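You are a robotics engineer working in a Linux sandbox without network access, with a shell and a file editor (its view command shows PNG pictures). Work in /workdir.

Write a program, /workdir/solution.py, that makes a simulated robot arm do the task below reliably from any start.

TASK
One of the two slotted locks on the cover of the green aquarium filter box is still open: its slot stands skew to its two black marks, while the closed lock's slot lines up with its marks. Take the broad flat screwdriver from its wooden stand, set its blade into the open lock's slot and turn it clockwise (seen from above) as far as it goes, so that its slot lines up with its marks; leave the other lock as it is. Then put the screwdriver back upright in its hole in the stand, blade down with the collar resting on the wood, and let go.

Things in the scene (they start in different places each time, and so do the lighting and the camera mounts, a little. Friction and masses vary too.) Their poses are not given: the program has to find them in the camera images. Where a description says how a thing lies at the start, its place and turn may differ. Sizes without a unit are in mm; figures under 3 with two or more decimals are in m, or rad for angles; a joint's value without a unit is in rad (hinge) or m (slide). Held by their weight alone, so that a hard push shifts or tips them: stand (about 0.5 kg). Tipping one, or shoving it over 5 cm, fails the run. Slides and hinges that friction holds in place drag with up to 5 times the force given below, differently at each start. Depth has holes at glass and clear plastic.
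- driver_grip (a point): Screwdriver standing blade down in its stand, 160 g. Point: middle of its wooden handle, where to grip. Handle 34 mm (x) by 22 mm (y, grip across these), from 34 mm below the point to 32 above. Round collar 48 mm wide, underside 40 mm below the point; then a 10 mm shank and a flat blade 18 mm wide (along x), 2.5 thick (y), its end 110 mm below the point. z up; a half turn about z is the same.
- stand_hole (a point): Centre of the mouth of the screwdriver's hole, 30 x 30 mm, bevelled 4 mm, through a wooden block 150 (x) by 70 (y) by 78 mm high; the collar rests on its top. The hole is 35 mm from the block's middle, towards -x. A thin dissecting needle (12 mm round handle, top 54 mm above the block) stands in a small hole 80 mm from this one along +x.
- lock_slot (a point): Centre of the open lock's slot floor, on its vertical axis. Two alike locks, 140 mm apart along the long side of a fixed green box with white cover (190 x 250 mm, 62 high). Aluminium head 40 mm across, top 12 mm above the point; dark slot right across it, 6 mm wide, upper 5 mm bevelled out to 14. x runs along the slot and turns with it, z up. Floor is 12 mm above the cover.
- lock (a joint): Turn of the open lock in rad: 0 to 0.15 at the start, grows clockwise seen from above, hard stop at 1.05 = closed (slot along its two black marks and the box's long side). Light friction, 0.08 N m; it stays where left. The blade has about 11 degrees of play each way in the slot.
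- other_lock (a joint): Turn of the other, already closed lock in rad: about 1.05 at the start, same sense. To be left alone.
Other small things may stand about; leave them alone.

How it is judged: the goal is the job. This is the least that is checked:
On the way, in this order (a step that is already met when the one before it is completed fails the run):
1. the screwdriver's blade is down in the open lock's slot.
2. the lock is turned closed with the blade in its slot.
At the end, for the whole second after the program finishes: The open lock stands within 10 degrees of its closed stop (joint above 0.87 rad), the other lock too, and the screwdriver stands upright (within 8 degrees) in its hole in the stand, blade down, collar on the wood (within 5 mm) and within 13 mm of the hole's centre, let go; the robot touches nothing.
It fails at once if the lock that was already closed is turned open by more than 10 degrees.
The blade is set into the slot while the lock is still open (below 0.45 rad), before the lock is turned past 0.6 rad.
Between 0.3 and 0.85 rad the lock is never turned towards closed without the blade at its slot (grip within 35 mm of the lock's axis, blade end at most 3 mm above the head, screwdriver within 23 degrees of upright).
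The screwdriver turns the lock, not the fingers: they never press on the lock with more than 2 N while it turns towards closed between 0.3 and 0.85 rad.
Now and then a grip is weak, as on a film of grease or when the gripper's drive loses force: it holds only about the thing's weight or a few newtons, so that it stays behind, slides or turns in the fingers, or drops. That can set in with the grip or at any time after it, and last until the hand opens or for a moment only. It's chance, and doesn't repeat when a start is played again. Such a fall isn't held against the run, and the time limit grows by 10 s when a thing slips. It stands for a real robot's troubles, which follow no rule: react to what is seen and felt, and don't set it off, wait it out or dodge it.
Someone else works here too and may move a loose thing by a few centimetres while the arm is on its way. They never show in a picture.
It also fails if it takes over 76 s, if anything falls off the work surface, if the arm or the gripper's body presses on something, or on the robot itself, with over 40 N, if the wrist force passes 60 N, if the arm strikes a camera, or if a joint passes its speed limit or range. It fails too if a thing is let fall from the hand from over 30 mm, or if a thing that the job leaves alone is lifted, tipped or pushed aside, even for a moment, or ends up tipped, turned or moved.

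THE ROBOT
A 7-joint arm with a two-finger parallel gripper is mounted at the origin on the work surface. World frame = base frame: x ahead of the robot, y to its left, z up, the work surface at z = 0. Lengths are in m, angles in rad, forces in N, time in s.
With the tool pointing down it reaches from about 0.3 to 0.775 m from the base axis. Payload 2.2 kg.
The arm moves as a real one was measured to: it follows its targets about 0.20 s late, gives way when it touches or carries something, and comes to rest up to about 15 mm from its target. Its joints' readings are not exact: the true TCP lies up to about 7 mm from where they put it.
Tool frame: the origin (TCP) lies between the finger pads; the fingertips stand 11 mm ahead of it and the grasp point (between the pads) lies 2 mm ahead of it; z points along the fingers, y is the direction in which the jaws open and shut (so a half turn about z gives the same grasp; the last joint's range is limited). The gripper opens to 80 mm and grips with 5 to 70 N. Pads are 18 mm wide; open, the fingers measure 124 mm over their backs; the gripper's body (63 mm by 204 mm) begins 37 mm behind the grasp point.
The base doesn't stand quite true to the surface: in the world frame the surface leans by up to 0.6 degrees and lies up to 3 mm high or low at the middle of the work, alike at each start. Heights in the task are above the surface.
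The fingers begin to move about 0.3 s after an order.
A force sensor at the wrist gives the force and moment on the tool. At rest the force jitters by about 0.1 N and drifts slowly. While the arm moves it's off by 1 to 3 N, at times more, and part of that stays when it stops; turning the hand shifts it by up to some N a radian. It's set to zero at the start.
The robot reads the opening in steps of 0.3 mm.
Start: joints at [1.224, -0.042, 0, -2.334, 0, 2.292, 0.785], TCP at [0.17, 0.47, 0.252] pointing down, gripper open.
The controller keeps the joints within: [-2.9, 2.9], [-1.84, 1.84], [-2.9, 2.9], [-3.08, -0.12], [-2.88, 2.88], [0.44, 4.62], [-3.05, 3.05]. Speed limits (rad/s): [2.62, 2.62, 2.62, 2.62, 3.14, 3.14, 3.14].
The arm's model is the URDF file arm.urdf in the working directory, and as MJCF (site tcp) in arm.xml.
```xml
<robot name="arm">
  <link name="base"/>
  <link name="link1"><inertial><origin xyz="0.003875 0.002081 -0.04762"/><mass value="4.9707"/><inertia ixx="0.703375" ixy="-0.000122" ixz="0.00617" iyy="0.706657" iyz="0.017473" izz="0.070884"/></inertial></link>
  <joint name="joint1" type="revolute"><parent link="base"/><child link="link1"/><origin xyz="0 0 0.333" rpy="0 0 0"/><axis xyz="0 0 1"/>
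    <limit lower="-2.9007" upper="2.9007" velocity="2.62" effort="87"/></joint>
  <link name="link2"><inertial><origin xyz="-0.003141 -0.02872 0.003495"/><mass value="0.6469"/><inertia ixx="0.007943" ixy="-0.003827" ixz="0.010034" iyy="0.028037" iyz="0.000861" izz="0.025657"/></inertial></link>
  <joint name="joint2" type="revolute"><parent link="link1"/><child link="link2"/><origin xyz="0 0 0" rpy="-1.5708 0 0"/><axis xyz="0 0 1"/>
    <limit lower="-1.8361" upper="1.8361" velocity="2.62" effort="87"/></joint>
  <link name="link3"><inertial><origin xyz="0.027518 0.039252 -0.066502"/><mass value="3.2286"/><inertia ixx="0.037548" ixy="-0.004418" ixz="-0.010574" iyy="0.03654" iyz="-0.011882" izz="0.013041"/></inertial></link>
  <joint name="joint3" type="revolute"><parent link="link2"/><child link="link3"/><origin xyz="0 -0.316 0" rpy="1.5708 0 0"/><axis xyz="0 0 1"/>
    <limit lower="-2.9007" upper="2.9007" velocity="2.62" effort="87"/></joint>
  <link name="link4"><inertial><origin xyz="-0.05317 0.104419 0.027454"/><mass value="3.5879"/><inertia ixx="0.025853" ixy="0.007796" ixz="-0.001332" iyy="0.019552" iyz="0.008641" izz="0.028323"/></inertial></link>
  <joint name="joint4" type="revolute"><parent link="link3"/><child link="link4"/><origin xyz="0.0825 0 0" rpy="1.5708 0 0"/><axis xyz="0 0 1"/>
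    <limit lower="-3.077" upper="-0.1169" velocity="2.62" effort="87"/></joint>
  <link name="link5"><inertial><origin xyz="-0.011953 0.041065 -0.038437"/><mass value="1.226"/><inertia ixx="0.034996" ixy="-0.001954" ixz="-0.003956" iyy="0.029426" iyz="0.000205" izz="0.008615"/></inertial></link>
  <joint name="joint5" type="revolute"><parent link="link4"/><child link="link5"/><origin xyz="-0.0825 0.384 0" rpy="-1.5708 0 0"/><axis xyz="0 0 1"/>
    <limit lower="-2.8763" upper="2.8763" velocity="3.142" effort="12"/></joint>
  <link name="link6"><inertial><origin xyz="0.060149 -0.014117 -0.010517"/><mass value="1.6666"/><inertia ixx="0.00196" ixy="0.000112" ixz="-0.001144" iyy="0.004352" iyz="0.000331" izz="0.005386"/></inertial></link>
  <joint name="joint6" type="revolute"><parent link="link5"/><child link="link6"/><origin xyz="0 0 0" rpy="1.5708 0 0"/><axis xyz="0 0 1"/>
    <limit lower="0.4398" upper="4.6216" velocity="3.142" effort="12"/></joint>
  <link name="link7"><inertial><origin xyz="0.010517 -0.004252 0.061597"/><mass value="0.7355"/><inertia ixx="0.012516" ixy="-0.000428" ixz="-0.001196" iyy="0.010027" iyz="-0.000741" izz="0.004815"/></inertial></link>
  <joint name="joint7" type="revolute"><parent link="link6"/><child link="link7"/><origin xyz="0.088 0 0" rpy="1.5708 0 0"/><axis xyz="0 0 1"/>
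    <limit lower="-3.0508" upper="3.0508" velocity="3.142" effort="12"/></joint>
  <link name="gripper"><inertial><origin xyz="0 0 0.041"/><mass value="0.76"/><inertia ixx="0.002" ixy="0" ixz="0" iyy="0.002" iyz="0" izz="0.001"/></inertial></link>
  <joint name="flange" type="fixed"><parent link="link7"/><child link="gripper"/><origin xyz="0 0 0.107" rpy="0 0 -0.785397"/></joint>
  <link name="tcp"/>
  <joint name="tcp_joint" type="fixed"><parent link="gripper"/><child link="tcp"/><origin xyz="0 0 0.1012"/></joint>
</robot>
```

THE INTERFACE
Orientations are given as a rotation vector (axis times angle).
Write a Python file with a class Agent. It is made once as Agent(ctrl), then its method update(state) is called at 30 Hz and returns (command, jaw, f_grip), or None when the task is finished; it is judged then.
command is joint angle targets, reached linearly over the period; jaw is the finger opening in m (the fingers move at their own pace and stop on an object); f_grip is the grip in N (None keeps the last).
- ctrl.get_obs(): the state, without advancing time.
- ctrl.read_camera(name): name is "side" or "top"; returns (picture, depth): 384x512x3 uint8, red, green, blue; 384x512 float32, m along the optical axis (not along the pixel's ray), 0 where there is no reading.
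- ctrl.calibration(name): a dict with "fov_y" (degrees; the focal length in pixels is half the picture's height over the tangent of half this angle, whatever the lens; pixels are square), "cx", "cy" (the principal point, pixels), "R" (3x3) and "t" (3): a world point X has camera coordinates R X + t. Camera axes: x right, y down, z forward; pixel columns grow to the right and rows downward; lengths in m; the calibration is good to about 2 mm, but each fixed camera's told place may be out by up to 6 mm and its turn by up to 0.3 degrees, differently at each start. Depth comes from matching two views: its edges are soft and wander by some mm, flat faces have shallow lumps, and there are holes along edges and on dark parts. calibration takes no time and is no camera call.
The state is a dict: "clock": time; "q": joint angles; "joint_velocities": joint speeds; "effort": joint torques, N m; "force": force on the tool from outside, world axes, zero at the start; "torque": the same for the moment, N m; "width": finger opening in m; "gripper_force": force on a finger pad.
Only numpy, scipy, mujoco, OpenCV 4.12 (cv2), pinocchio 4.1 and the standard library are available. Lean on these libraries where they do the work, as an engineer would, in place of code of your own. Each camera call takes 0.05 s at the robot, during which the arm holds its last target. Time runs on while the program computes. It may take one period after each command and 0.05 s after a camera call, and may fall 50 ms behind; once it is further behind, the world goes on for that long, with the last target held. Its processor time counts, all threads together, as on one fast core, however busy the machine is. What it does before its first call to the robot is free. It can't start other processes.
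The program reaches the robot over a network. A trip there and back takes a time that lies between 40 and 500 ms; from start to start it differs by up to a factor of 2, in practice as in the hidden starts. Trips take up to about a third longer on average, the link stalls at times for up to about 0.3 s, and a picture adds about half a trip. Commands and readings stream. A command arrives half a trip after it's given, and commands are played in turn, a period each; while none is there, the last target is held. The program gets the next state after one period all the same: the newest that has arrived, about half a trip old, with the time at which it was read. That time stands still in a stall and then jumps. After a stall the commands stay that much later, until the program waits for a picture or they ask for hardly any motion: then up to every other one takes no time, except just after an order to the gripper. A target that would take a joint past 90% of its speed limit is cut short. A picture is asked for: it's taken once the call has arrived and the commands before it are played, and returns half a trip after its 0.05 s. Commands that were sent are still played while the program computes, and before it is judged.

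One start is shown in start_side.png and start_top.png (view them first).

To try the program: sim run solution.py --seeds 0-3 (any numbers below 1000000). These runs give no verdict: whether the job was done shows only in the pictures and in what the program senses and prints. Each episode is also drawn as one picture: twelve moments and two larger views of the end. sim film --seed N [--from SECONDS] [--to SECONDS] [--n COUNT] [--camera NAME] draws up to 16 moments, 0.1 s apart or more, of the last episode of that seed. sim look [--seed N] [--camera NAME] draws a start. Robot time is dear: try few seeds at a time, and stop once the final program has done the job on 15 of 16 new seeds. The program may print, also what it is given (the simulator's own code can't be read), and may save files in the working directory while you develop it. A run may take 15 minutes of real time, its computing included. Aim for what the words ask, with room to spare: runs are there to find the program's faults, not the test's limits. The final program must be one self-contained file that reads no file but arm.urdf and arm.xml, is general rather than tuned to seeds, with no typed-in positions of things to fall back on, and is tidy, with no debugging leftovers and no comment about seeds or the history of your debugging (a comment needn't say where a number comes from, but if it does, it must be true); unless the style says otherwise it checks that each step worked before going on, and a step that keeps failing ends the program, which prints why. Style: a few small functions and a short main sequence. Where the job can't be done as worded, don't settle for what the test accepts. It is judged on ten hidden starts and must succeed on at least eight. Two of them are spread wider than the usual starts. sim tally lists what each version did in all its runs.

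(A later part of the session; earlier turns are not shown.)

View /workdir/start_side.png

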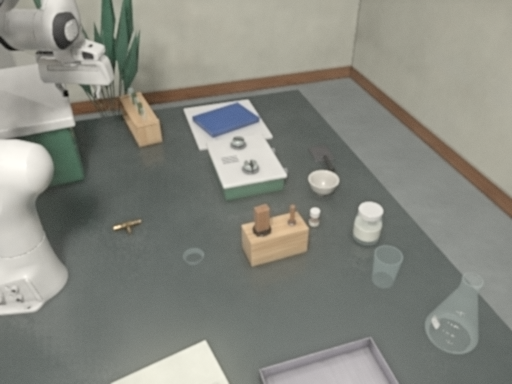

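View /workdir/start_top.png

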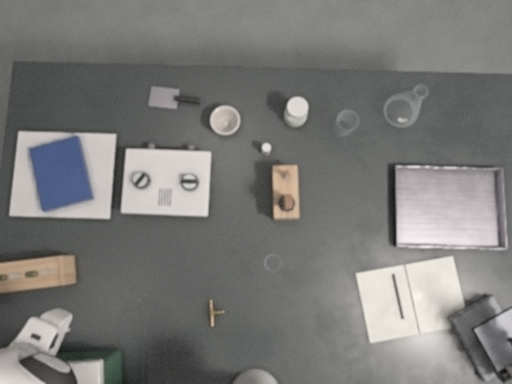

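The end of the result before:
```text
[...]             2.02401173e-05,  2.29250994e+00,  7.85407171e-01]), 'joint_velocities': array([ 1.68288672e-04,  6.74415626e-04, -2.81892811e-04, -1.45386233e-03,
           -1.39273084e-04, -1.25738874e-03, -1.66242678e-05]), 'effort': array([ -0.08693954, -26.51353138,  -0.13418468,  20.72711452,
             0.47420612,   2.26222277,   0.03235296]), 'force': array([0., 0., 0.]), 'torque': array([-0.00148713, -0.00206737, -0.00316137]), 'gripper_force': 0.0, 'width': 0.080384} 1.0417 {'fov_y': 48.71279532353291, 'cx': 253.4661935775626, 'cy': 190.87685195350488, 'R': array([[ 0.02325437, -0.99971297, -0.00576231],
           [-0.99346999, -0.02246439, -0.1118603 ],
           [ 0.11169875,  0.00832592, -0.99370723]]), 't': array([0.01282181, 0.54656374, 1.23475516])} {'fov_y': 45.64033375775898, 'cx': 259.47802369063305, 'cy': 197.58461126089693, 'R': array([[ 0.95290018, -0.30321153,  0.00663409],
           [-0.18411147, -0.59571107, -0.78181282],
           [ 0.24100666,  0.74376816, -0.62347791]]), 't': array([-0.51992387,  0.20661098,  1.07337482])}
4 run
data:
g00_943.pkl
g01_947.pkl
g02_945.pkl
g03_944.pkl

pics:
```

```bash
cd /workdir; cat > v.py <<'E'
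import pickle,glob,cv2,numpy as np
fs=sorted(glob.glob('data/g*.pkl'))
rows=[]
for f in fs:
    d=pickle.load(open(f,'rb'))
    r=[]
    for n in('top','side'):
        im,dp=d[n][0]
        r.append(im[...,::-1])
    im,dp=d['top'][0]
    c=d['top_cal'];fo=192/np.tan(np.radians(c['fov_y']/2))
    v,u=np.mgrid[:384,:512]
    P=(np.stack([(u-c['cx'])/fo*dp,(v-c['cy'])/fo*dp,dp],-1)-c['t'])@c['R']
    z=cv2.applyColorMap(np.clip((P[...,2]+.02)/.2*255,0,255).astype('u1'),cv2.COLORMAP_TURBO);z[dp==0]=0
    rows.append(np.hstack(r+[z]))
cv2.imwrite('o.png',np.vstack(rows))
E
python v.py; sim look --seed 5; ls pics run 2>&1
```

View /workdir/o.png

```text
picture: /workdir/pics/look_1.png
ls: cannot access 'run': No such file or directory
pics:
look_1.png
```

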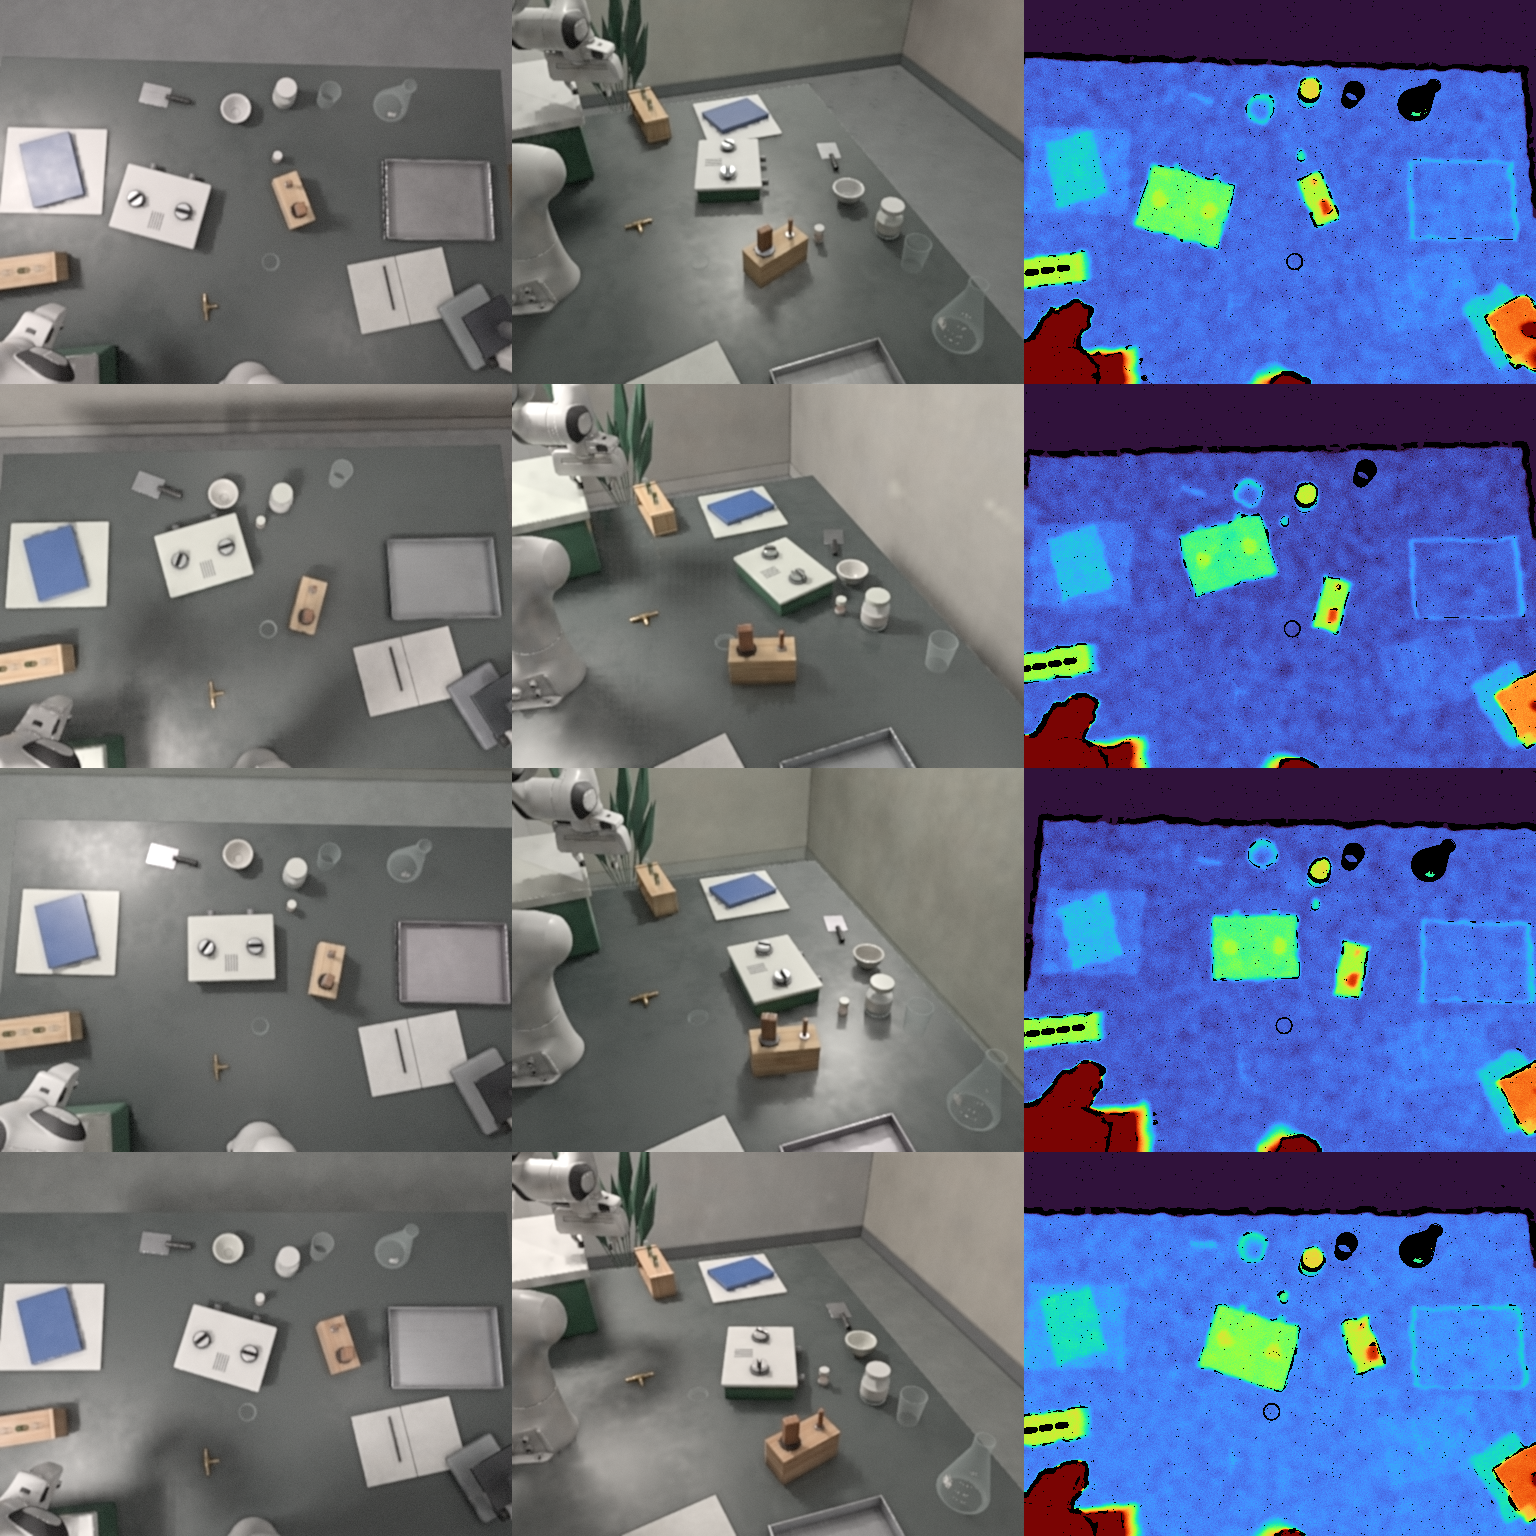

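```bash
cd /workdir; cat > v.py <<'E'
import pickle,glob,cv2,numpy as np
fs=sorted(glob.glob('data/g*.pkl'))
rows=[]
def ortho(im,c,z,x0=.35,x1=.75,y0=-.25,y1=.4,s=.00075):
    X,Y=np.meshgrid(np.arange(x1,x0,-s),np.arange(y1,y0,-s),indexing='ij')
    P=np.stack([X,Y,0*X+z],-1)@c['R'].T+c['t'];fo=192/np.tan(np.radians(c['fov_y']/2))
    return cv2.remap(im,(P[...,0]/P[...,2]*fo+c['cx']).astype('f4'),(P[...,1]/P[...,2]*fo+c['cy']).astype('f4'),cv2.INTER_CUBIC)
for f in fs:
    d=pickle.load(open(f,'rb'))
    rows.append(np.hstack([ortho(d[n][0][0],d[n+'_cal'],.086)[...,::-1] for n in('top','side')]))
    print([np.abs(d[n][0][0].astype(float)-d[n][1][0]).mean() for n in('top','side')],[np.median(np.abs(d[n][0][1]-d[n][1][1])) for n in('top','side')], -d['top_cal']['R'].T@d['top_cal']['t'],-d['side_cal']['R'].T@d['side_cal']['t'])
cv2.imwrite('o.png',np.vstack(rows))
E
python v.py
```

View /workdir/o.png

View /workdir/pics/look_1.png

```text
[np.float64(2.1610209147135415), np.float64(1.7047051323784723)] [np.float32(0.0031614304), np.float32(0.0040433705)] [0.39069996 0.03081706 1.28953638] [ 0.29164736 -0.83895317  0.87114931]
[np.float64(2.160981920030382), np.float64(1.5223151312934027)] [np.float32(0.0032137632), np.float32(0.0035551786)] [0.37940599 0.01433012 1.28273208] [ 0.29450511 -0.84206822  0.8489425 ]
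[np.float64(2.07773674858941), np.float64(1.591947767469618)] [np.float32(0.0031118393), np.float32(0.003535539)] [0.40477591 0.01481587 1.2881978 ] [ 0.27478451 -0.83290849  0.83420583]
[np.float64(2.217676798502604), np.float64(1.5791812472873263)] [np.float32(0.0030168295), np.float32(0.0038641095)] [0.39771448 0.00403677 1.26096605] [ 0.29523523 -0.85676413  0.8334723 ]
```

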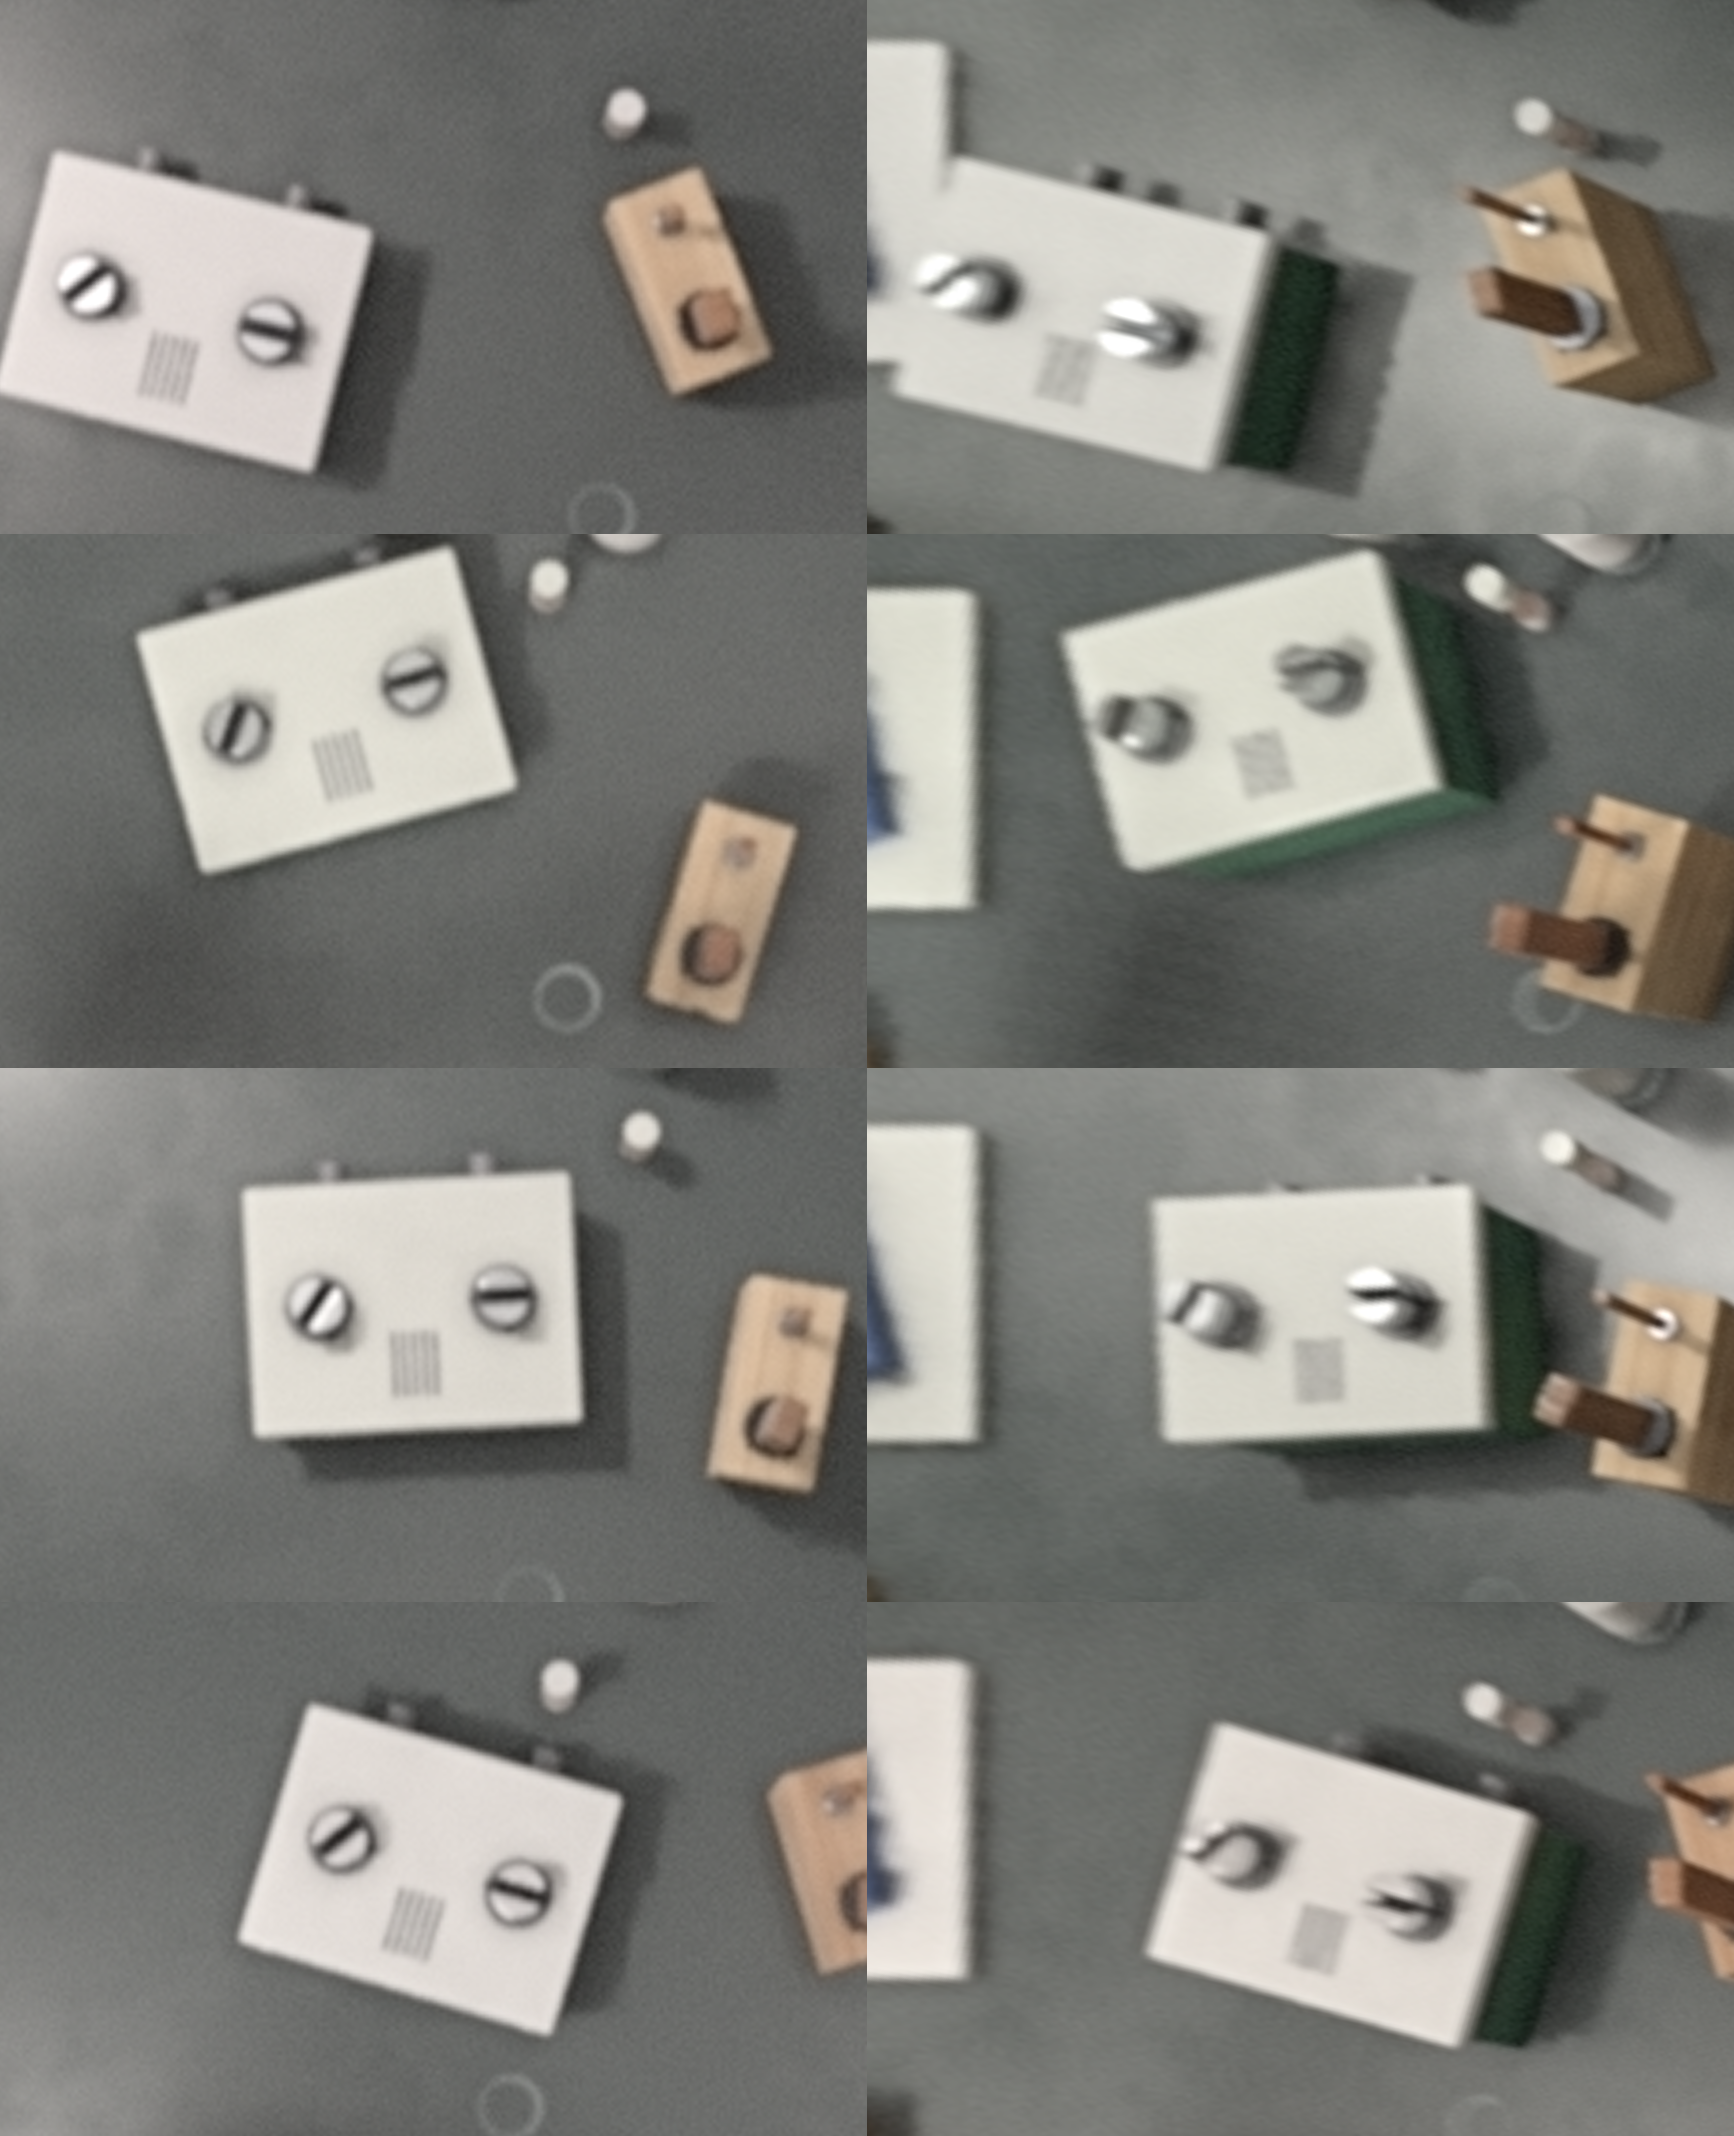

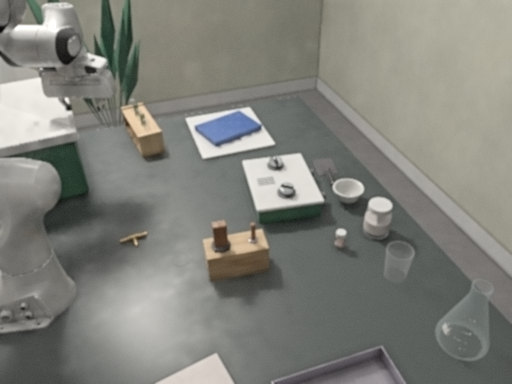

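```bash
cd /workdir; cat > v.py <<'E'
import pickle,glob,cv2,numpy as np
fs=sorted(glob.glob('data/g*.pkl'))
rows=[]
for f in fs:
    d=pickle.load(open(f,'rb'));r=[]
    for n in('top','side'):
        im,dp=d[n][0]
        c=d[n+'_cal'];fo=192/np.tan(np.radians(c['fov_y']/2))
        v,u=np.mgrid[:384,:512]
        P=(np.stack([(u-c['cx'])/fo*dp,(v-c['cy'])/fo*dp,dp],-1)-c['t'])@c['R']
        m=(dp>0)&(abs(P[...,2])<.025)&(abs(P[...,0]-.5)<.25)&(abs(P[...,1])<.4)
        Q=P[m];k=np.ones(len(Q),bool)
        for i in range(4):
            A=np.c_[Q[:,0]-.5,Q[:,1],np.ones(len(Q))];w=np.linalg.lstsq(A[k],Q[k,2],rcond=None)[0];e=Q[:,2]-A@w;k=abs(e)<2.5*e[k].std()
        print(n,w.round(4),e[k].std())
        h=P[...,2]-(w[0]*(P[...,0]-.5)+w[1]*P[...,1]+w[2])
        z=cv2.applyColorMap(np.clip((h+.02)/.2*255,0,255).astype('u1'),cv2.COLORMAP_TURBO);z[dp==0]=0
        f_=im.astype(float);ch=(f_[...,0]-f_[...,2])/(f_.sum(-1)+10)
        pc=c['R']@[.52,-.18,.08]+c['t'];u0,v0=int(pc[0]/pc[2]*fo+c['cx']),int(pc[1]/pc[2]*fo+c['cy'])
        for a in (im[...,::-1],z,cv2.applyColorMap(np.clip(ch/.3*255,0,255).astype('u1'),cv2.COLORMAP_TURBO)):
            r.append(cv2.resize(a[v0-60:v0+60,u0-55:u0+55],None,fx=3,fy=3,interpolation=cv2.INTER_NEAREST))
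    rows.append(np.hstack(r))
cv2.imwrite('o.png',np.vstack(rows))
E
python v.py
```

View /workdir/o.png

```text
top [-0.003  -0.0017  0.0062] 0.00326735053605171
side [ 0.0002 -0.0011  0.0016] 0.0029064677653626147
top [-0.0076  0.0003 -0.001 ] 0.0034638469412978648
side [-0.0054 -0.0046 -0.0022] 0.0028564049779437107
top [-0.0047 -0.0061  0.0028] 0.003369403248971109
side [-0.0041 -0.0079 -0.0013] 0.0028196057770103968
top [-0.0063 -0.0025  0.0126] 0.003233499887137345
side [-0.0104  0.0007  0.0064] 0.0029742502897171586
```

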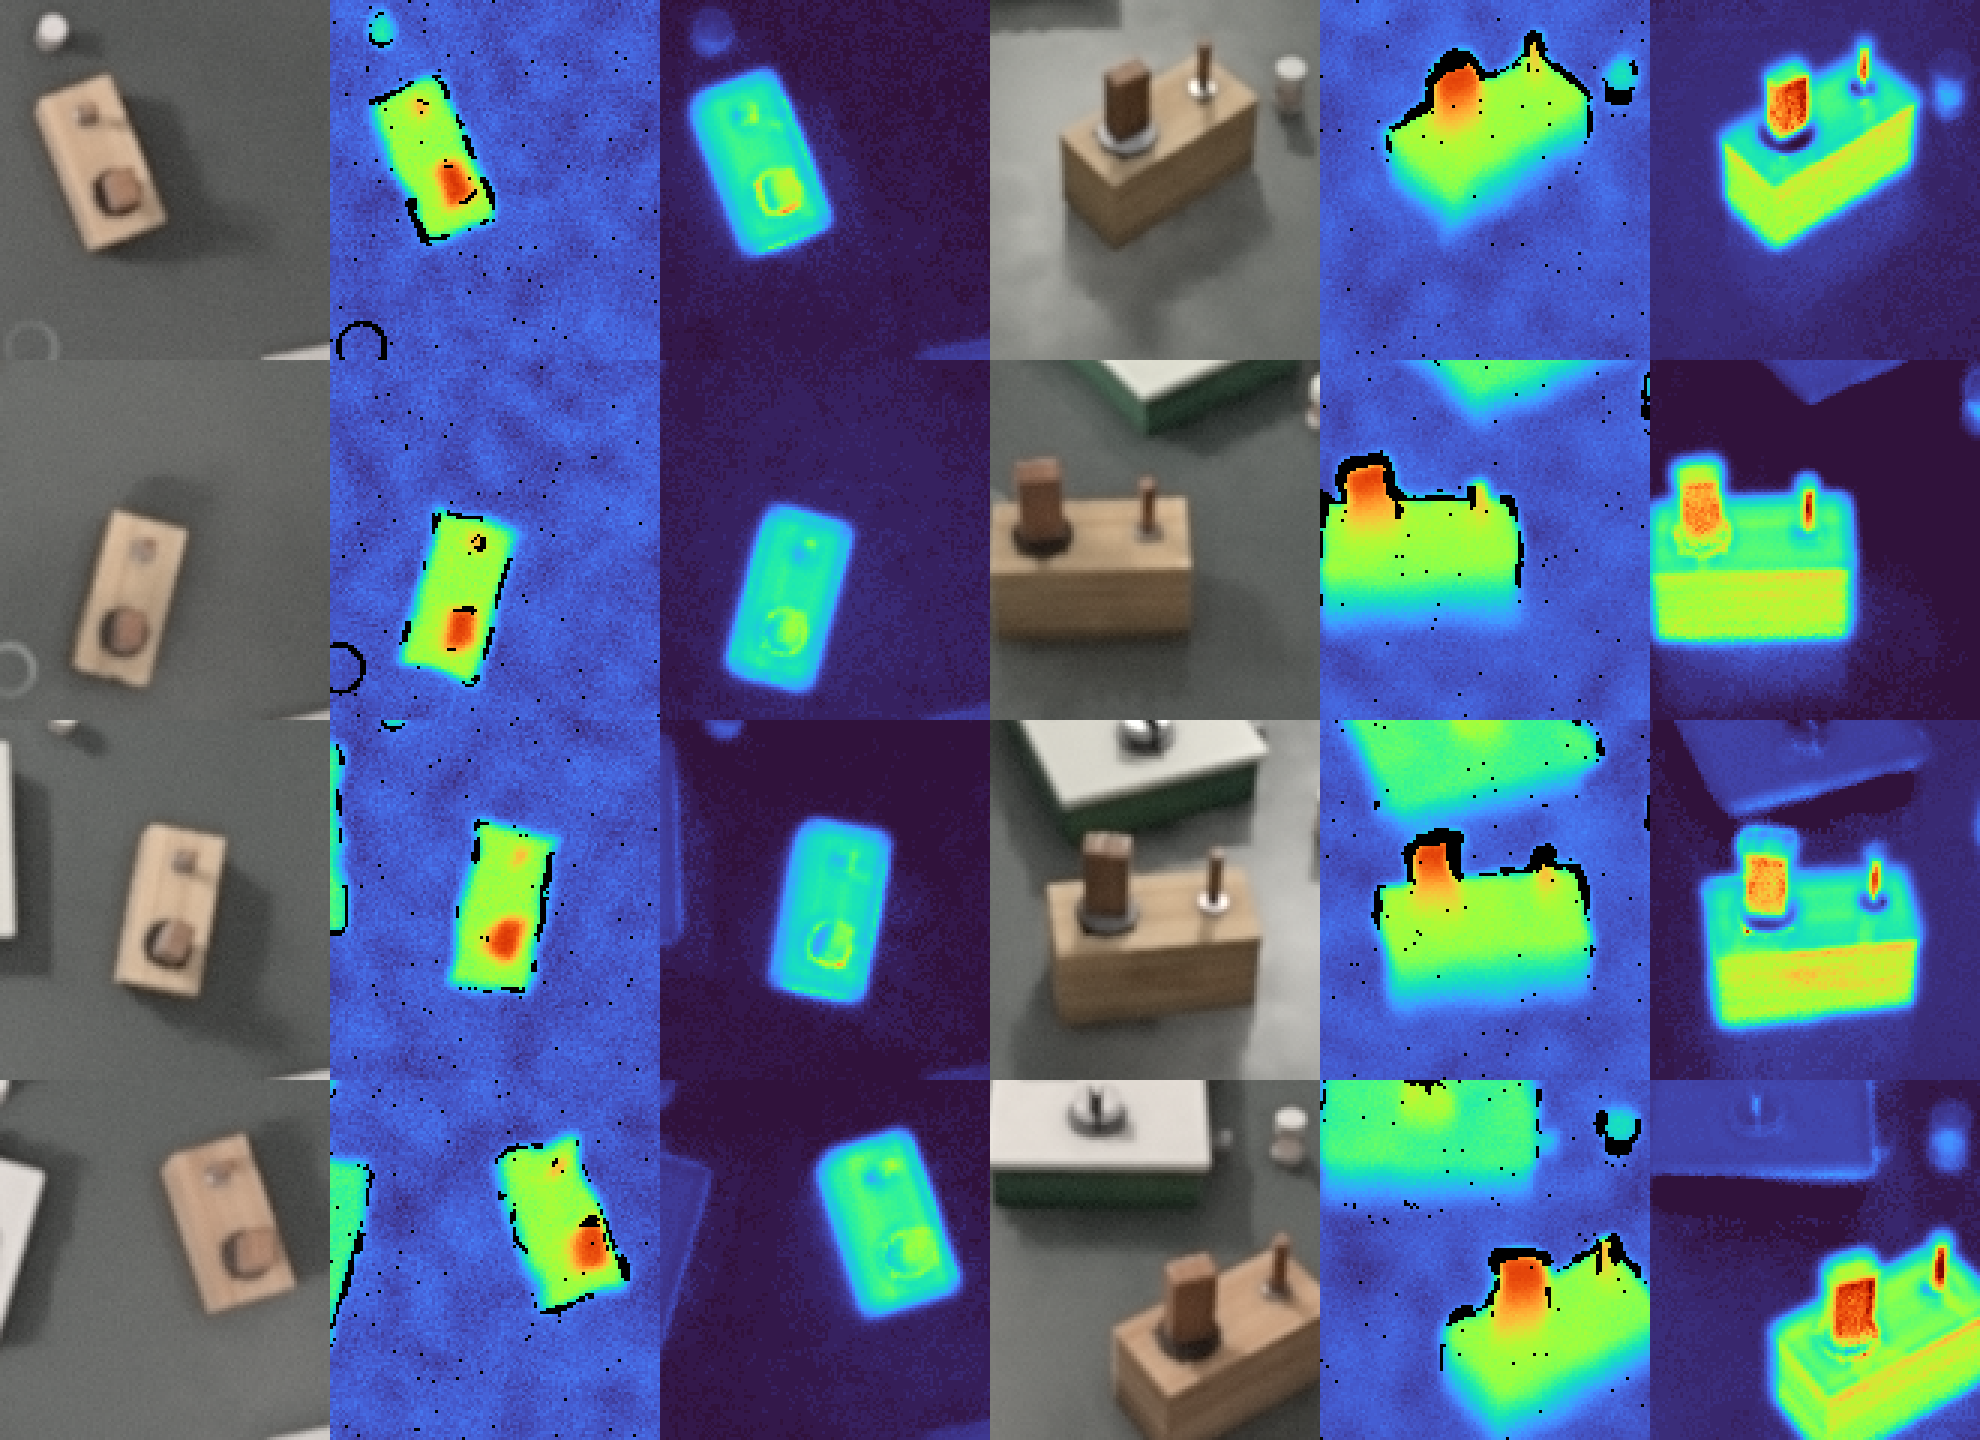

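```bash
cd /workdir; cat > base.py <<'E'
import cv2
import numpy as np
import pinocchio as pin
from scipy import ndimage, optimize
cv2.setNumThreads(1)
DT = 1 / 30
BOX_SIZE, BOX_H = (0.250, 0.190), 0.062
STAND_SIZE, STAND_H = (0.150, 0.070), 0.078
HEAD_H = BOX_H + 0.024

class Failed(Exception):
    pass

def unit(a):
    return np.array([np.cos(a), np.sin(a)])

def wrap(a, period=np.pi):
    return (a + period / 2) % period - period / 2

class View:
    def __init__(self, picture, depth, cal, plane=None):
        self.rgb = picture.astype(np.float32)
        self.R, self.t = np.array(cal["R"]), np.array(cal["t"])
        self.f = picture.shape[0] / 2 / np.tan(np.radians(cal["fov_y"]) / 2)
        self.c = np.array([cal["cx"], cal["cy"]])
        self.eye = -self.R.T @ self.t
        v, u = np.indices(depth.shape)
        rays = np.dstack([(u - self.c[0]) / self.f, (v - self.c[1]) / self.f, np.ones_like(depth)])
        self.points = (rays * depth[..., None] - self.t) @ self.R
        reach = np.hypot(self.points[..., 0], self.points[..., 1])
        self.valid = (depth > 0) & (reach > 0.25) & (reach < 0.85) & (self.points[..., 0] > 0.15)
        self.plane = self.fit_plane() if plane is None else plane
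        self.height = self.points[..., 2] - self.surface(self.points[..., :2])

    def fit_plane(self):
        p = self.points[self.valid & (abs(self.points[..., 2]) < 0.025)][::7]
        A, keep = np.c_[p[:, :2], np.ones(len(p))], slice(None)
        for _ in range(5):
            plane = np.linalg.lstsq(A[keep], p[keep, 2], rcond=None)[0]
            miss = p[:, 2] - A @ plane
            keep = abs(miss) < 2 * miss[keep].std()
        return plane

    def surface(self, xy):
        return xy @ self.plane[:2] + self.plane[2]

    def pixels(self, xy, height):
        p = np.concatenate([xy, (self.surface(xy) + height)[..., None]], -1) @ self.R.T + self.t
        return self.f * p[..., :2] / p[..., 2:] + self.c

    def shade(self, xy, height):
        uv = self.pixels(xy, height)
        return ndimage.map_coordinates(self.rgb.mean(-1), [uv[..., 1], uv[..., 0]], order=1, mode="nearest")

def find_face(view, size, height):
    mask = view.valid & (abs(view.height - height) < 0.011)
    mask = cv2.morphologyEx(mask.astype(np.uint8), cv2.MORPH_OPEN, np.ones((3, 3)))
    labels, n = ndimage.label(mask)
    best = (0.05, None)
    for i in np.flatnonzero(np.bincount(labels.ravel())[1:] > 250) + 1:
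        centre, (a, b), turn = cv2.minAreaRect(view.points[labels == i][:, :2].astype(np.float32))
        miss = abs(max(a, b) - size[0]) + abs(min(a, b) - size[1])
        if miss < best[0]:
            best = (miss, np.array([*centre, wrap(np.radians(turn) + (a < b) * np.pi / 2)]))
    return best[1]

def fit_face(view, pose, size, height):
    half = np.array(size) / 2
    s = np.linspace(-0.85, 0.85, 15)
    local = np.concatenate([np.c_[k + 0 * s, s] for k in (1, -1)] + [np.c_[s, k + 0 * s] for k in (1, -1)]) * half
    normal = np.repeat([[1., 0], [-1, 0], [0, 1], [0, -1]], len(s), 0)
    for span in (0.014, 0.006):
        rot = np.array([unit(pose[2]), unit(pose[2] + np.pi / 2)])
        steps = np.arange(-span, span, 0.0005)
        xy = pose[:2] + (local[:, None] + normal[:, None] * steps[:, None]) @ rot
        drop = -ndimage.gaussian_filter1d(view.shade(xy, height), 2, order=1)
        found, weight = steps[drop.argmax(1)], np.clip(drop.max(1), 0, 3) / 3
        J = np.c_[normal, local[:, 0] * normal[:, 1] - local[:, 1] * normal[:, 0], np.ones(len(local))]
        fit = optimize.least_squares(lambda d: weight * (J @ d - found), np.zeros(4), lambda d: weight[:, None] * J, loss="cauchy", f_scale=0.001)
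        pose = pose + [*(fit.x[:2] @ rot), fit.x[2]]
    good = np.mean((abs(J @ fit.x - found) < 0.0015) & (weight > 0.3))
    return pose, good, fit.x[3]

def slot_angle(view, centre):
    angles = np.radians(np.arange(0, 180, 1.0))
    along = np.linspace(-0.016, 0.016, 17)
    xy = centre + unit(angles).T[:, None] * along[:, None]
    dark = -ndimage.gaussian_filter1d(view.shade(xy, HEAD_H - 0.004).mean(1), 6, mode="wrap")
    return angles[dark.argmax()]
E
cat > v.py <<'E'
import pickle,glob,time
from base import *
np.set_printoptions(precision=4,suppress=True)
for f in sorted(glob.glob('data/g*.pkl')):
    d=pickle.load(open(f,'rb'))
    print(f)
    for n in('top','side'):
      for k in range(2):
        t=time.time();v=View(*d[n][k],d[n+'_cal']);o=[n]
        for size,h in((BOX_SIZE,BOX_H),(STAND_SIZE,STAND_H)):
            p=find_face(v,size,h)
            if p is None: o+=[None];continue
            q,g,gr=fit_face(v,p,size,h);o+=[q,(q-p).round(3),round(g,2),round(gr*1e3,1)]
            if h==BOX_H and n=='top': o+=[np.array([wrap(slot_angle(v,q[:2]+s*.07*unit(q[2]))-q[2]) for s in(1,-1)])]
        m=v.valid&(v.height>.125)&(v.height<.17)&(np.linalg.norm(v.points[...,:2]-q[:2],axis=-1)<.07)&((v.points[...,:2]-q[:2])@unit(q[2])<0)
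        o+=[v.points[m][:,:2].mean(0)-(q[:2]-.035*unit(q[2]))]
        print(*o,round(time.time()-t,3))
E
python v.py
```

```text
data/g00_943.pkl
top [0.5189 0.266  1.323 ] [-0.003 -0.    -0.003] 1.0 0.8 [0.9111 0.0035] [ 0.3322  0.6247 -1.422 ] [-0.001  0.007  0.032] 0.75 4.0 [nan nan] 0.5
top [0.519  0.2661 1.3247] [-0.001 -0.001 -0.003] 1.0 0.8 [0.9094 0.0018] [ 0.5413 -0.1182  0.3751] [-0.     0.001 -0.049] 0.92 1.7 [0.0037 0.0009] 0.277
side [0.5213 0.2698 1.3285] [ 0.001 -0.007 -0.008] 0.7 0.3 [ 0.5443 -0.1133  0.3691] [-0.002 -0.004 -0.041] 0.77 1.0 [-0.0007 -0.0064] 0.179
side [0.5211 0.2698 1.3272] [-0.002 -0.01   0.02 ] 0.72 0.2 [ 0.5444 -0.1131  0.3658] [-0.001 -0.002  0.003] 0.73 1.0 [-0.001 -0.006] 0.107
data/g01_947.pkl
top [ 0.6228  0.1581 -1.3001] [-0.007 -0.002  0.006] 1.0 1.5 [0.0085 0.9336] [ 0.4674 -0.1412 -0.2919] [-0.004  0.    -0.003] 0.97 2.0 [ 0.0009 -0.0014] 0.132
top [ 0.6228  0.1581 -1.3014] [-0.005 -0.002 -0.003] 1.0 1.3 [0.0098 0.9523] [ 0.4677 -0.141  -0.2991] [-0.002 -0.002 -0.   ] 0.95 2.1 [-0.0007 -0.0033] 0.113
side [ 0.629   0.1468 -1.3027] [-0.003 -0.004  0.002] 0.98 2.5 [ 0.4754 -0.1516 -0.2963] [-0.002 -0.003 -0.001] 0.93 0.7 [-0.0018 -0.0045] 0.097
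side [ 0.6291  0.1467 -1.3018] [-0.003 -0.006 -0.016] 0.98 2.6 [ 0.4755 -0.1511 -0.2975] [-0.002 -0.002 -0.044] 0.93 0.8 [-0.0007 -0.0069] 0.1
data/g02_945.pkl
top [ 0.5756  0.0925 -1.5232] [-0.003 -0.     0.006] 1.0 1.0 [0.0222 0.9472] [ 0.5147 -0.1854 -0.174 ] [-0.002  0.    -0.011] 1.0 2.4 [0.0013 0.0014] 0.138
top [ 0.5755  0.0925 -1.5239] [-0.001 -0.003  0.024] 1.0 1.0 [0.0403 0.9479] [ 0.5147 -0.185  -0.1798] [-0.002  0.001  0.014] 0.97 2.6 [0.0011 0.0011] 0.144
side [ 0.5757  0.0932 -1.5239] [-0.003 -0.002 -0.013] 0.9 0.3 [ 0.5166 -0.1845 -0.1759] [-0.002 -0.001 -0.016] 0.65 1.4 [-0.0054 -0.0038] 0.119
side [ 0.5756  0.0929 -1.5247] [-0.004 -0.001 -0.018] 0.97 0.2 [ 0.5162 -0.1848 -0.185 ] [-0.001 -0.002 -0.006] 0.63 0.9 [-0.0035 -0.0055] 0.109
data/g03_944.pkl
top [0.5515 0.0783 1.2777] [-0.002  0.001  0.019] 1.0 0.2 [0.9738 0.0139] [ 0.5576 -0.2415  0.2884] [-0.001 -0.001  0.004] 0.8 0.4 [0.001  0.0006] 0.098
top [0.5515 0.0782 1.2772] [-0.003  0.     0.011] 1.0 0.1 [0.9743 0.0143] [ 0.5574 -0.2414  0.2827] [-0.003 -0.001 -0.014] 0.83 0.3 [0.0015 0.0022] 0.124
side [0.5439 0.0688 1.2847] [-0.002 -0.007  0.009] 0.82 0.0 [ 0.551  -0.2492  0.2878] [-0.002 -0.001 -0.007] 0.87 0.6 [ 0.0005 -0.0031] 0.104
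side [0.5441 0.0693 1.2826] [-0.002 -0.006 -0.002] 0.8 0.2 [ 0.551  -0.2493  0.289 ] [-0.    -0.003 -0.021] 0.87 0.5 [ 0.0005 -0.0025] 0.141
/workdir/v.py:16: RuntimeWarning: Mean of empty slice.
  o+=[v.points[m][:,:2].mean(0)-(q[:2]-.035*unit(q[2]))]
numpy/_core/_methods.py:136: RuntimeWarning: invalid value encountered in divide
  ret = um.true_divide(
```

```bash
cd /workdir; cat > arm.py <<'E'
Q_HOME = np.array([0, 0, 0, -2.2, 0, 2.2, 0.785])
def down(yaw):
    c, s = np.cos(yaw), np.sin(yaw)
    return np.array([[c, s, 0], [s, -c, 0], [0, 0, -1.0]])
class Kin:
    def __init__(self):
        self.m = pin.buildModelFromUrdf("arm.urdf"); self.d = self.m.createData(); self.f = self.m.getFrameId("tcp")
    def fk(self, q):
        pin.framesForwardKinematics(self.m, self.d, q)
        T = self.d.oMf[self.f]
        return T.translation.copy(), T.rotation.copy()
    def ik(self, q, p, R):
        q = q.copy()
        for _ in range(4):
            p0, R0 = self.fk(q)
            J = pin.computeFrameJacobian(self.m, self.d, q, self.f, pin.LOCAL_WORLD_ALIGNED)
            J[:, 2] = 0
            e = np.r_[p - p0, pin.log3(R @ R0.T)]
            q += J.T @ np.linalg.solve(J @ J.T + 1e-6 * np.eye(6), e)
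        return q
E
cat base.py arm.py > ex.py; cat >> ex.py <<'E'
import pickle,os
class Agent:
    def __init__(s, ctrl):
        s.k=Kin(); s.c=ctrl; s.log=[]; s.pics=[]; s.g=s.main(); s.jaw=.08; s.fg=50; s.tag=''
    def update(s, st):
        s.st=st
        try: next(s.g)
        except StopIteration:
            pickle.dump((s.log,s.pics),open('data/ex_%d.pkl'%os.getpid(),'wb')); print(os.getpid()); return None
        s.log.append(dict(st,cmd=s.q.copy(),tag=s.tag))
        return s.q, s.jaw, s.fg
    def pic(s,n):
        a=s.c.read_camera(n); s.pics.append((n,s.tag,*a,s.c.calibration(n),dict(s.st))); return View(*a,s.c.calibration(n))
    def wait(s,t):
        for _ in range(int(t*30)): yield
    def go(s,p,yaw,T,lin=False,stop=None):
        p0,y0=s.p.copy(),s.yaw; n=int(T*30)
        for i in range(1,n+1):
            u=i/n
            if not lin:u=u**3*(10-15*u+6*u*u)
            s.p=p0+(p-p0)*u; s.yaw=y0+(yaw-y0)*u
            s.q=s.k.ik(s.q,s.p+s.off,down(s.yaw)); yield
            if stop and stop(): return
    def settle(s):
        for i in range(3):
            yield from s.wait(.7)
            p,R=s.k.fk(s.st['q']); e=s.p-p; print(s.tag,(e*1e3).round(1),np.degrees(pin.log3(R@down(s.yaw).T)).round(2),s.st['force'].round(2),s.st['torque'].round(3))
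            if i<2: s.off=s.off+e; s.q=s.k.ik(s.q,s.p+s.off,down(s.yaw))
    def main(s):
        s.q=s.st['q'].copy(); s.p,R=s.k.fk(s.q); s.yaw=np.arctan2(R[1,0],R[0,0]); s.off=np.zeros(3)
        top=s.pic('top'); side=s.pic('side')
        B=[fit_face(v,find_face(v,BOX_SIZE,BOX_H),BOX_SIZE,BOX_H)[0] for v in(top,side)]
        g=find_face(side,STAND_SIZE,STAND_H)
        S=[fit_face(v,g,STAND_SIZE,STAND_H)[0] for v in(top,side)]
        b=B[0]; 
        c=[b[:2]+k*.07*unit(b[2]) for k in(1,-1)]; a=[slot_angle(top,x) for x in c]
        i=np.argmax([abs(wrap(x-b[2])) for x in a]); lock=c[i]+(B[1]-B[0])[:2]/2; sa=wrap(a[i])
        st=(S[0]+S[1])/2; hole=st[:2]-.035*unit(st[2]); print(B,S,lock,sa)
        s.tag='hover'
        yield from s.go(np.r_[hole,.22],st[2],2.5); yield from s.settle(); s.pic('top'); s.pic('side')
        s.tag='down'
        yield from s.go(np.r_[hole,.126],st[2],1.2); yield from s.settle(); s.pic('side')
        s.tag='close'; s.jaw=0; yield from s.wait(1.5); s.pic('side')
        s.tag='lift'; yield from s.go(np.r_[hole,.25],st[2],1.5); yield from s.settle(); s.pic('side')
        s.tag='show'; yield from s.go(np.r_[lock,.22],-1.75,2.5); yield from s.settle(); s.pic('side'); s.pic('top')
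        s.tag='lock'; yield from s.go(np.r_[lock,.22],sa,1.5); yield from s.settle(); s.pic('side'); s.pic('top')
        f0=s.st['force'].copy()
        s.tag='touch'; yield from s.go(np.r_[lock,.17],sa,4,True,lambda:s.st['force'][2]-f0[2]>5); yield from s.wait(1); s.pic('side')
        print(s.k.fk(s.st['q'])[0],s.p,s.st['force']-f0)
        if s.k.fk(s.st['q'])[0][2]<.195:
            s.tag='turn'; yield from s.go(s.p.copy(),sa-1.45,4,True,lambda:abs(s.st['torque'][2])>1.0 or np.linalg.norm(s.st['force'])>25); yield from s.wait(.7); s.pic('side')
            s.tag='unturn'; yield from s.go(s.p.copy(),s.yaw+.2,.7)
        s.tag='up'; yield from s.go(np.r_[lock,.25],s.yaw,1.2)
        s.tag='back'; yield from s.go(np.r_[hole,.25],st[2],2); yield from s.settle(); s.pic('side'); s.pic('top')
        f0=s.st['force'].copy()
        s.tag='put'; yield from s.go(np.r_[hole,.11],st[2],4,True,lambda:s.st['force'][2]-f0[2]>5); yield from s.wait(.7)
        s.jaw=.08; yield from s.wait(1.2)
        s.tag='leave'; yield from s.go(np.r_[hole,.25],st[2],1.2); s.pic('side')
E
sim run ex.py --seeds 0-1
```

```text
seed 0: ran (42.5 s, 0.3 s of it while the program computed)
  peaks (forces smoothed over 0.04 s; joint_speed as a share of its limit): {'wrist_N': 6.37, 'joint_speed': 0.65}
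  printed:
    [array([0.55150074, 0.07832805, 1.2776579 ]), array([0.54400477, 0.0688185 , 1.28264552])] [array([ 0.5575684 , -0.24156137,  0.28988822]), array([ 0.55097938, -0.24946932,  0.28917017])] [0.56797983 0.1405872 ] -0.8901179185171082
    hover [ 2.6 -3.7  0.8] [-0.51 -0.74 -0.23] [-0.23 -0.11 -0.7 ] [ 0.001  0.023 -0.003]
    hover [ 0.4 -0.5 -0.6] [-0.52 -0.76 -0.41] [ 0.12 -0.18 -0.58] [-0.005  0.024 -0.009]
    hover [-0.1 -0.3  0.1] [-0.5  -0.72 -0.42] [-0.   -0.27 -0.45] [-0.014  0.031  0.007]
    down [-1.7  1.  -0.9] [ 0.05  0.67 -0.4 ] [ 0.44 -0.07 -0.11] [-0.02  -0.029 -0.008]
    down [-1.7  1.  -0.9] [ 0.05  0.67 -0.4 ] [ 0.66  0.   -0.29] [-0.01  -0.032 -0.012]
    down [-1.   0.6  0. ] [ 0.05  0.68 -0.4 ] [ 0.29 -0.04 -0.01] [-0.009 -0.014 -0.004]
    lift [-0.6  0.2 10.1] [-0.3  -0.33 -0.44] [ 0.42 -0.06 -1.93] [-0.011  0.003 -0.008]
    lift [-0.6  0.2  0.7] [-0.28 -0.32 -0.45] [ 0.27  0.03 -1.93] [-0.01   0.009 -0.003]
    lift [-0.5  0.1  0.7] [-0.26 -0.28 -0.45] [ 0.29 -0.04 -1.73] [-0.017  0.016 -0.001]
    show [10.2  4.8 -5.4] [-0.08  0.75  0.86] [-0.76 -0.54 -2.14] [-0.036 -0.081 -0.004]
    show [-0.   1.3  0.7] [-0.08  0.8   0.8 ] [-0.58 -0.64 -2.07] [-0.053 -0.085 -0.003]
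    show [-0.7 -0.3 -0.3] [-0.05  0.66  0.8 ] [-0.23 -0.8  -1.83] [-0.044 -0.086  0.   ]
    lock [-0.4 -2.  -0.5] [-0.05  0.64 -0.99] [ 0.28 -0.41 -1.87] [-0.019 -0.088 -0.005]
    lock [-0.4 -2.  -0.5] [-0.05  0.64 -0.91] [ 0.31 -0.54 -2.13] [-0.02  -0.085 -0.005]
    lock [-0.6 -1.2 -0.4] [-0.07  0.64 -0.87] [ 0.1  -0.57 -1.99] [-0.01  -0.077 -0.006]
    [0.57156912 0.14137866 0.20239555] [0.56797983 0.1405872  0.18625   ] [-1.39089094 -1.09558268  7.75323784]
    back [-2.3 -4.5  0.4] [-0.06  0.01 -0.91] [ 0.28 -0.05 -1.4 ] [-0.021 -0.003  0.008]
    back [-1.1 -1.5  0.1] [-0.07 -0.01 -0.81] [ 0.22  0.11 -1.87] [-0.032  0.017 -0.004]
    back [-0.4 -0.1  0.1] [-0.07 -0.01 -0.8 ] [ 0.1   0.07 -1.53] [-0.018  0.013  0.003]
    2166
seed 1: ran (48.02 s, 0.16 s of it while the program computed)
  peaks (forces smoothed over 0.04 s; joint_speed as a share of its limit): {'wrist_N': 13.58, 'joint_speed': 0.58}
  printed:
    [array([ 0.62283492,  0.15806036, -1.30008313]), array([ 0.62929227,  0.14737631, -1.30227436])] [array([ 0.46751364, -0.14120252, -0.29245418]), array([ 0.47551123, -0.15100252, -0.29248362])] [0.60734429 0.22016896] -0.3665191429188095
    hover [ 6.1 -2.5  0.2] [0.16 0.27 0.9 ] [-0.4   0.55 -0.02] [-0.    -0.015  0.007]
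    hover [-0.  -0.6 -0.3] [0.1 0.1 0.9] [-0.41  0.39 -0.16] [ 0.002 -0.01  -0.001]
    hover [-0.1 -0.5 -0.2] [0.1  0.12 0.89] [-0.79  0.58 -0.25] [-0.005 -0.005  0.002]
    down [-3.5  1.  -0.8] [0.13 0.67 0.89] [-0.07  0.43 -0.02] [ 0.002 -0.037  0.005]
    down [-3.5  1.  -0.8] [0.13 0.68 0.89] [-0.23  0.45  0.01] [-0.001 -0.025  0.003]
    down [-0.7  0.2  1.5] [0.17 0.78 0.89] [-0.37  0.36  0.1 ] [-0.    -0.036  0.007]
    lift [ 0.8 -0.4 10.4] [ 0.02 -0.21  0.85] [-0.5   0.43 -1.27] [-0.01  -0.003 -0.002]
    lift [-0.4 -0.   0.8] [ 0.04 -0.18  0.85] [-0.1   0.28 -1.54] [-0.002  0.     0.006]
    lift [-0.2 -0.1  0.9] [ 0.06 -0.12  0.85] [ 0.11  0.43 -1.59] [-0.002  0.011  0.009]
    show [ 6.2  5.  -4.6] [ 0.18 -0.14  0.84] [-0.13  0.68 -1.79] [-0.021 -0.076 -0.004]
    show [-0.1  0.9  0.6] [ 0.18 -0.11  0.8 ] [-0.1   0.24 -1.57] [-0.026 -0.072 -0.008]
    show [-0.3  0.  -0.5] [ 0.19 -0.12  0.79] [-0.23  0.18 -1.64] [-0.023 -0.075 -0.002]
    lock [ 0.1 -1.8 -0.8] [ 0.2  -0.15 -1.  ] [-0.12  0.14 -1.71] [-0.001 -0.027  0.003]
    lock [ 0.1 -1.7 -0.5] [ 0.19 -0.13 -0.93] [-0.11  0.08 -1.76] [ 0.004 -0.019  0.001]
    lock [ 0.1 -1.4 -0.1] [ 0.17 -0.1  -0.88] [-0.1   0.22 -1.53] [ 0.007 -0.019  0.003]
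    [0.60756219 0.22139624 0.18994396] [0.60734429 0.22016896 0.17416667] [-2.12426648 -0.74436415  6.85446499]
    back [-8.7 -1.9  1.7] [ 0.44  1.36 -0.89] [ 0.1   0.2  -1.79] [-0.015 -0.049  0.001]
    back [-0.8 -1.4 -0.2] [ 0.43  1.24 -0.81] [ 0.26 -0.13 -1.8 ] [-0.025 -0.041  0.005]
    back [ 0.1 -0.2  0.2] [ 0.45  1.3  -0.79] [ 0.12  0.22 -1.46] [-0.025 -0.05   0.002]
    2165
seed 0 drawn, picture: /workdir/pics/film_6_0.png
seed 1 drawn, picture: /workdir/pics/film_6_1.png
2 run
```

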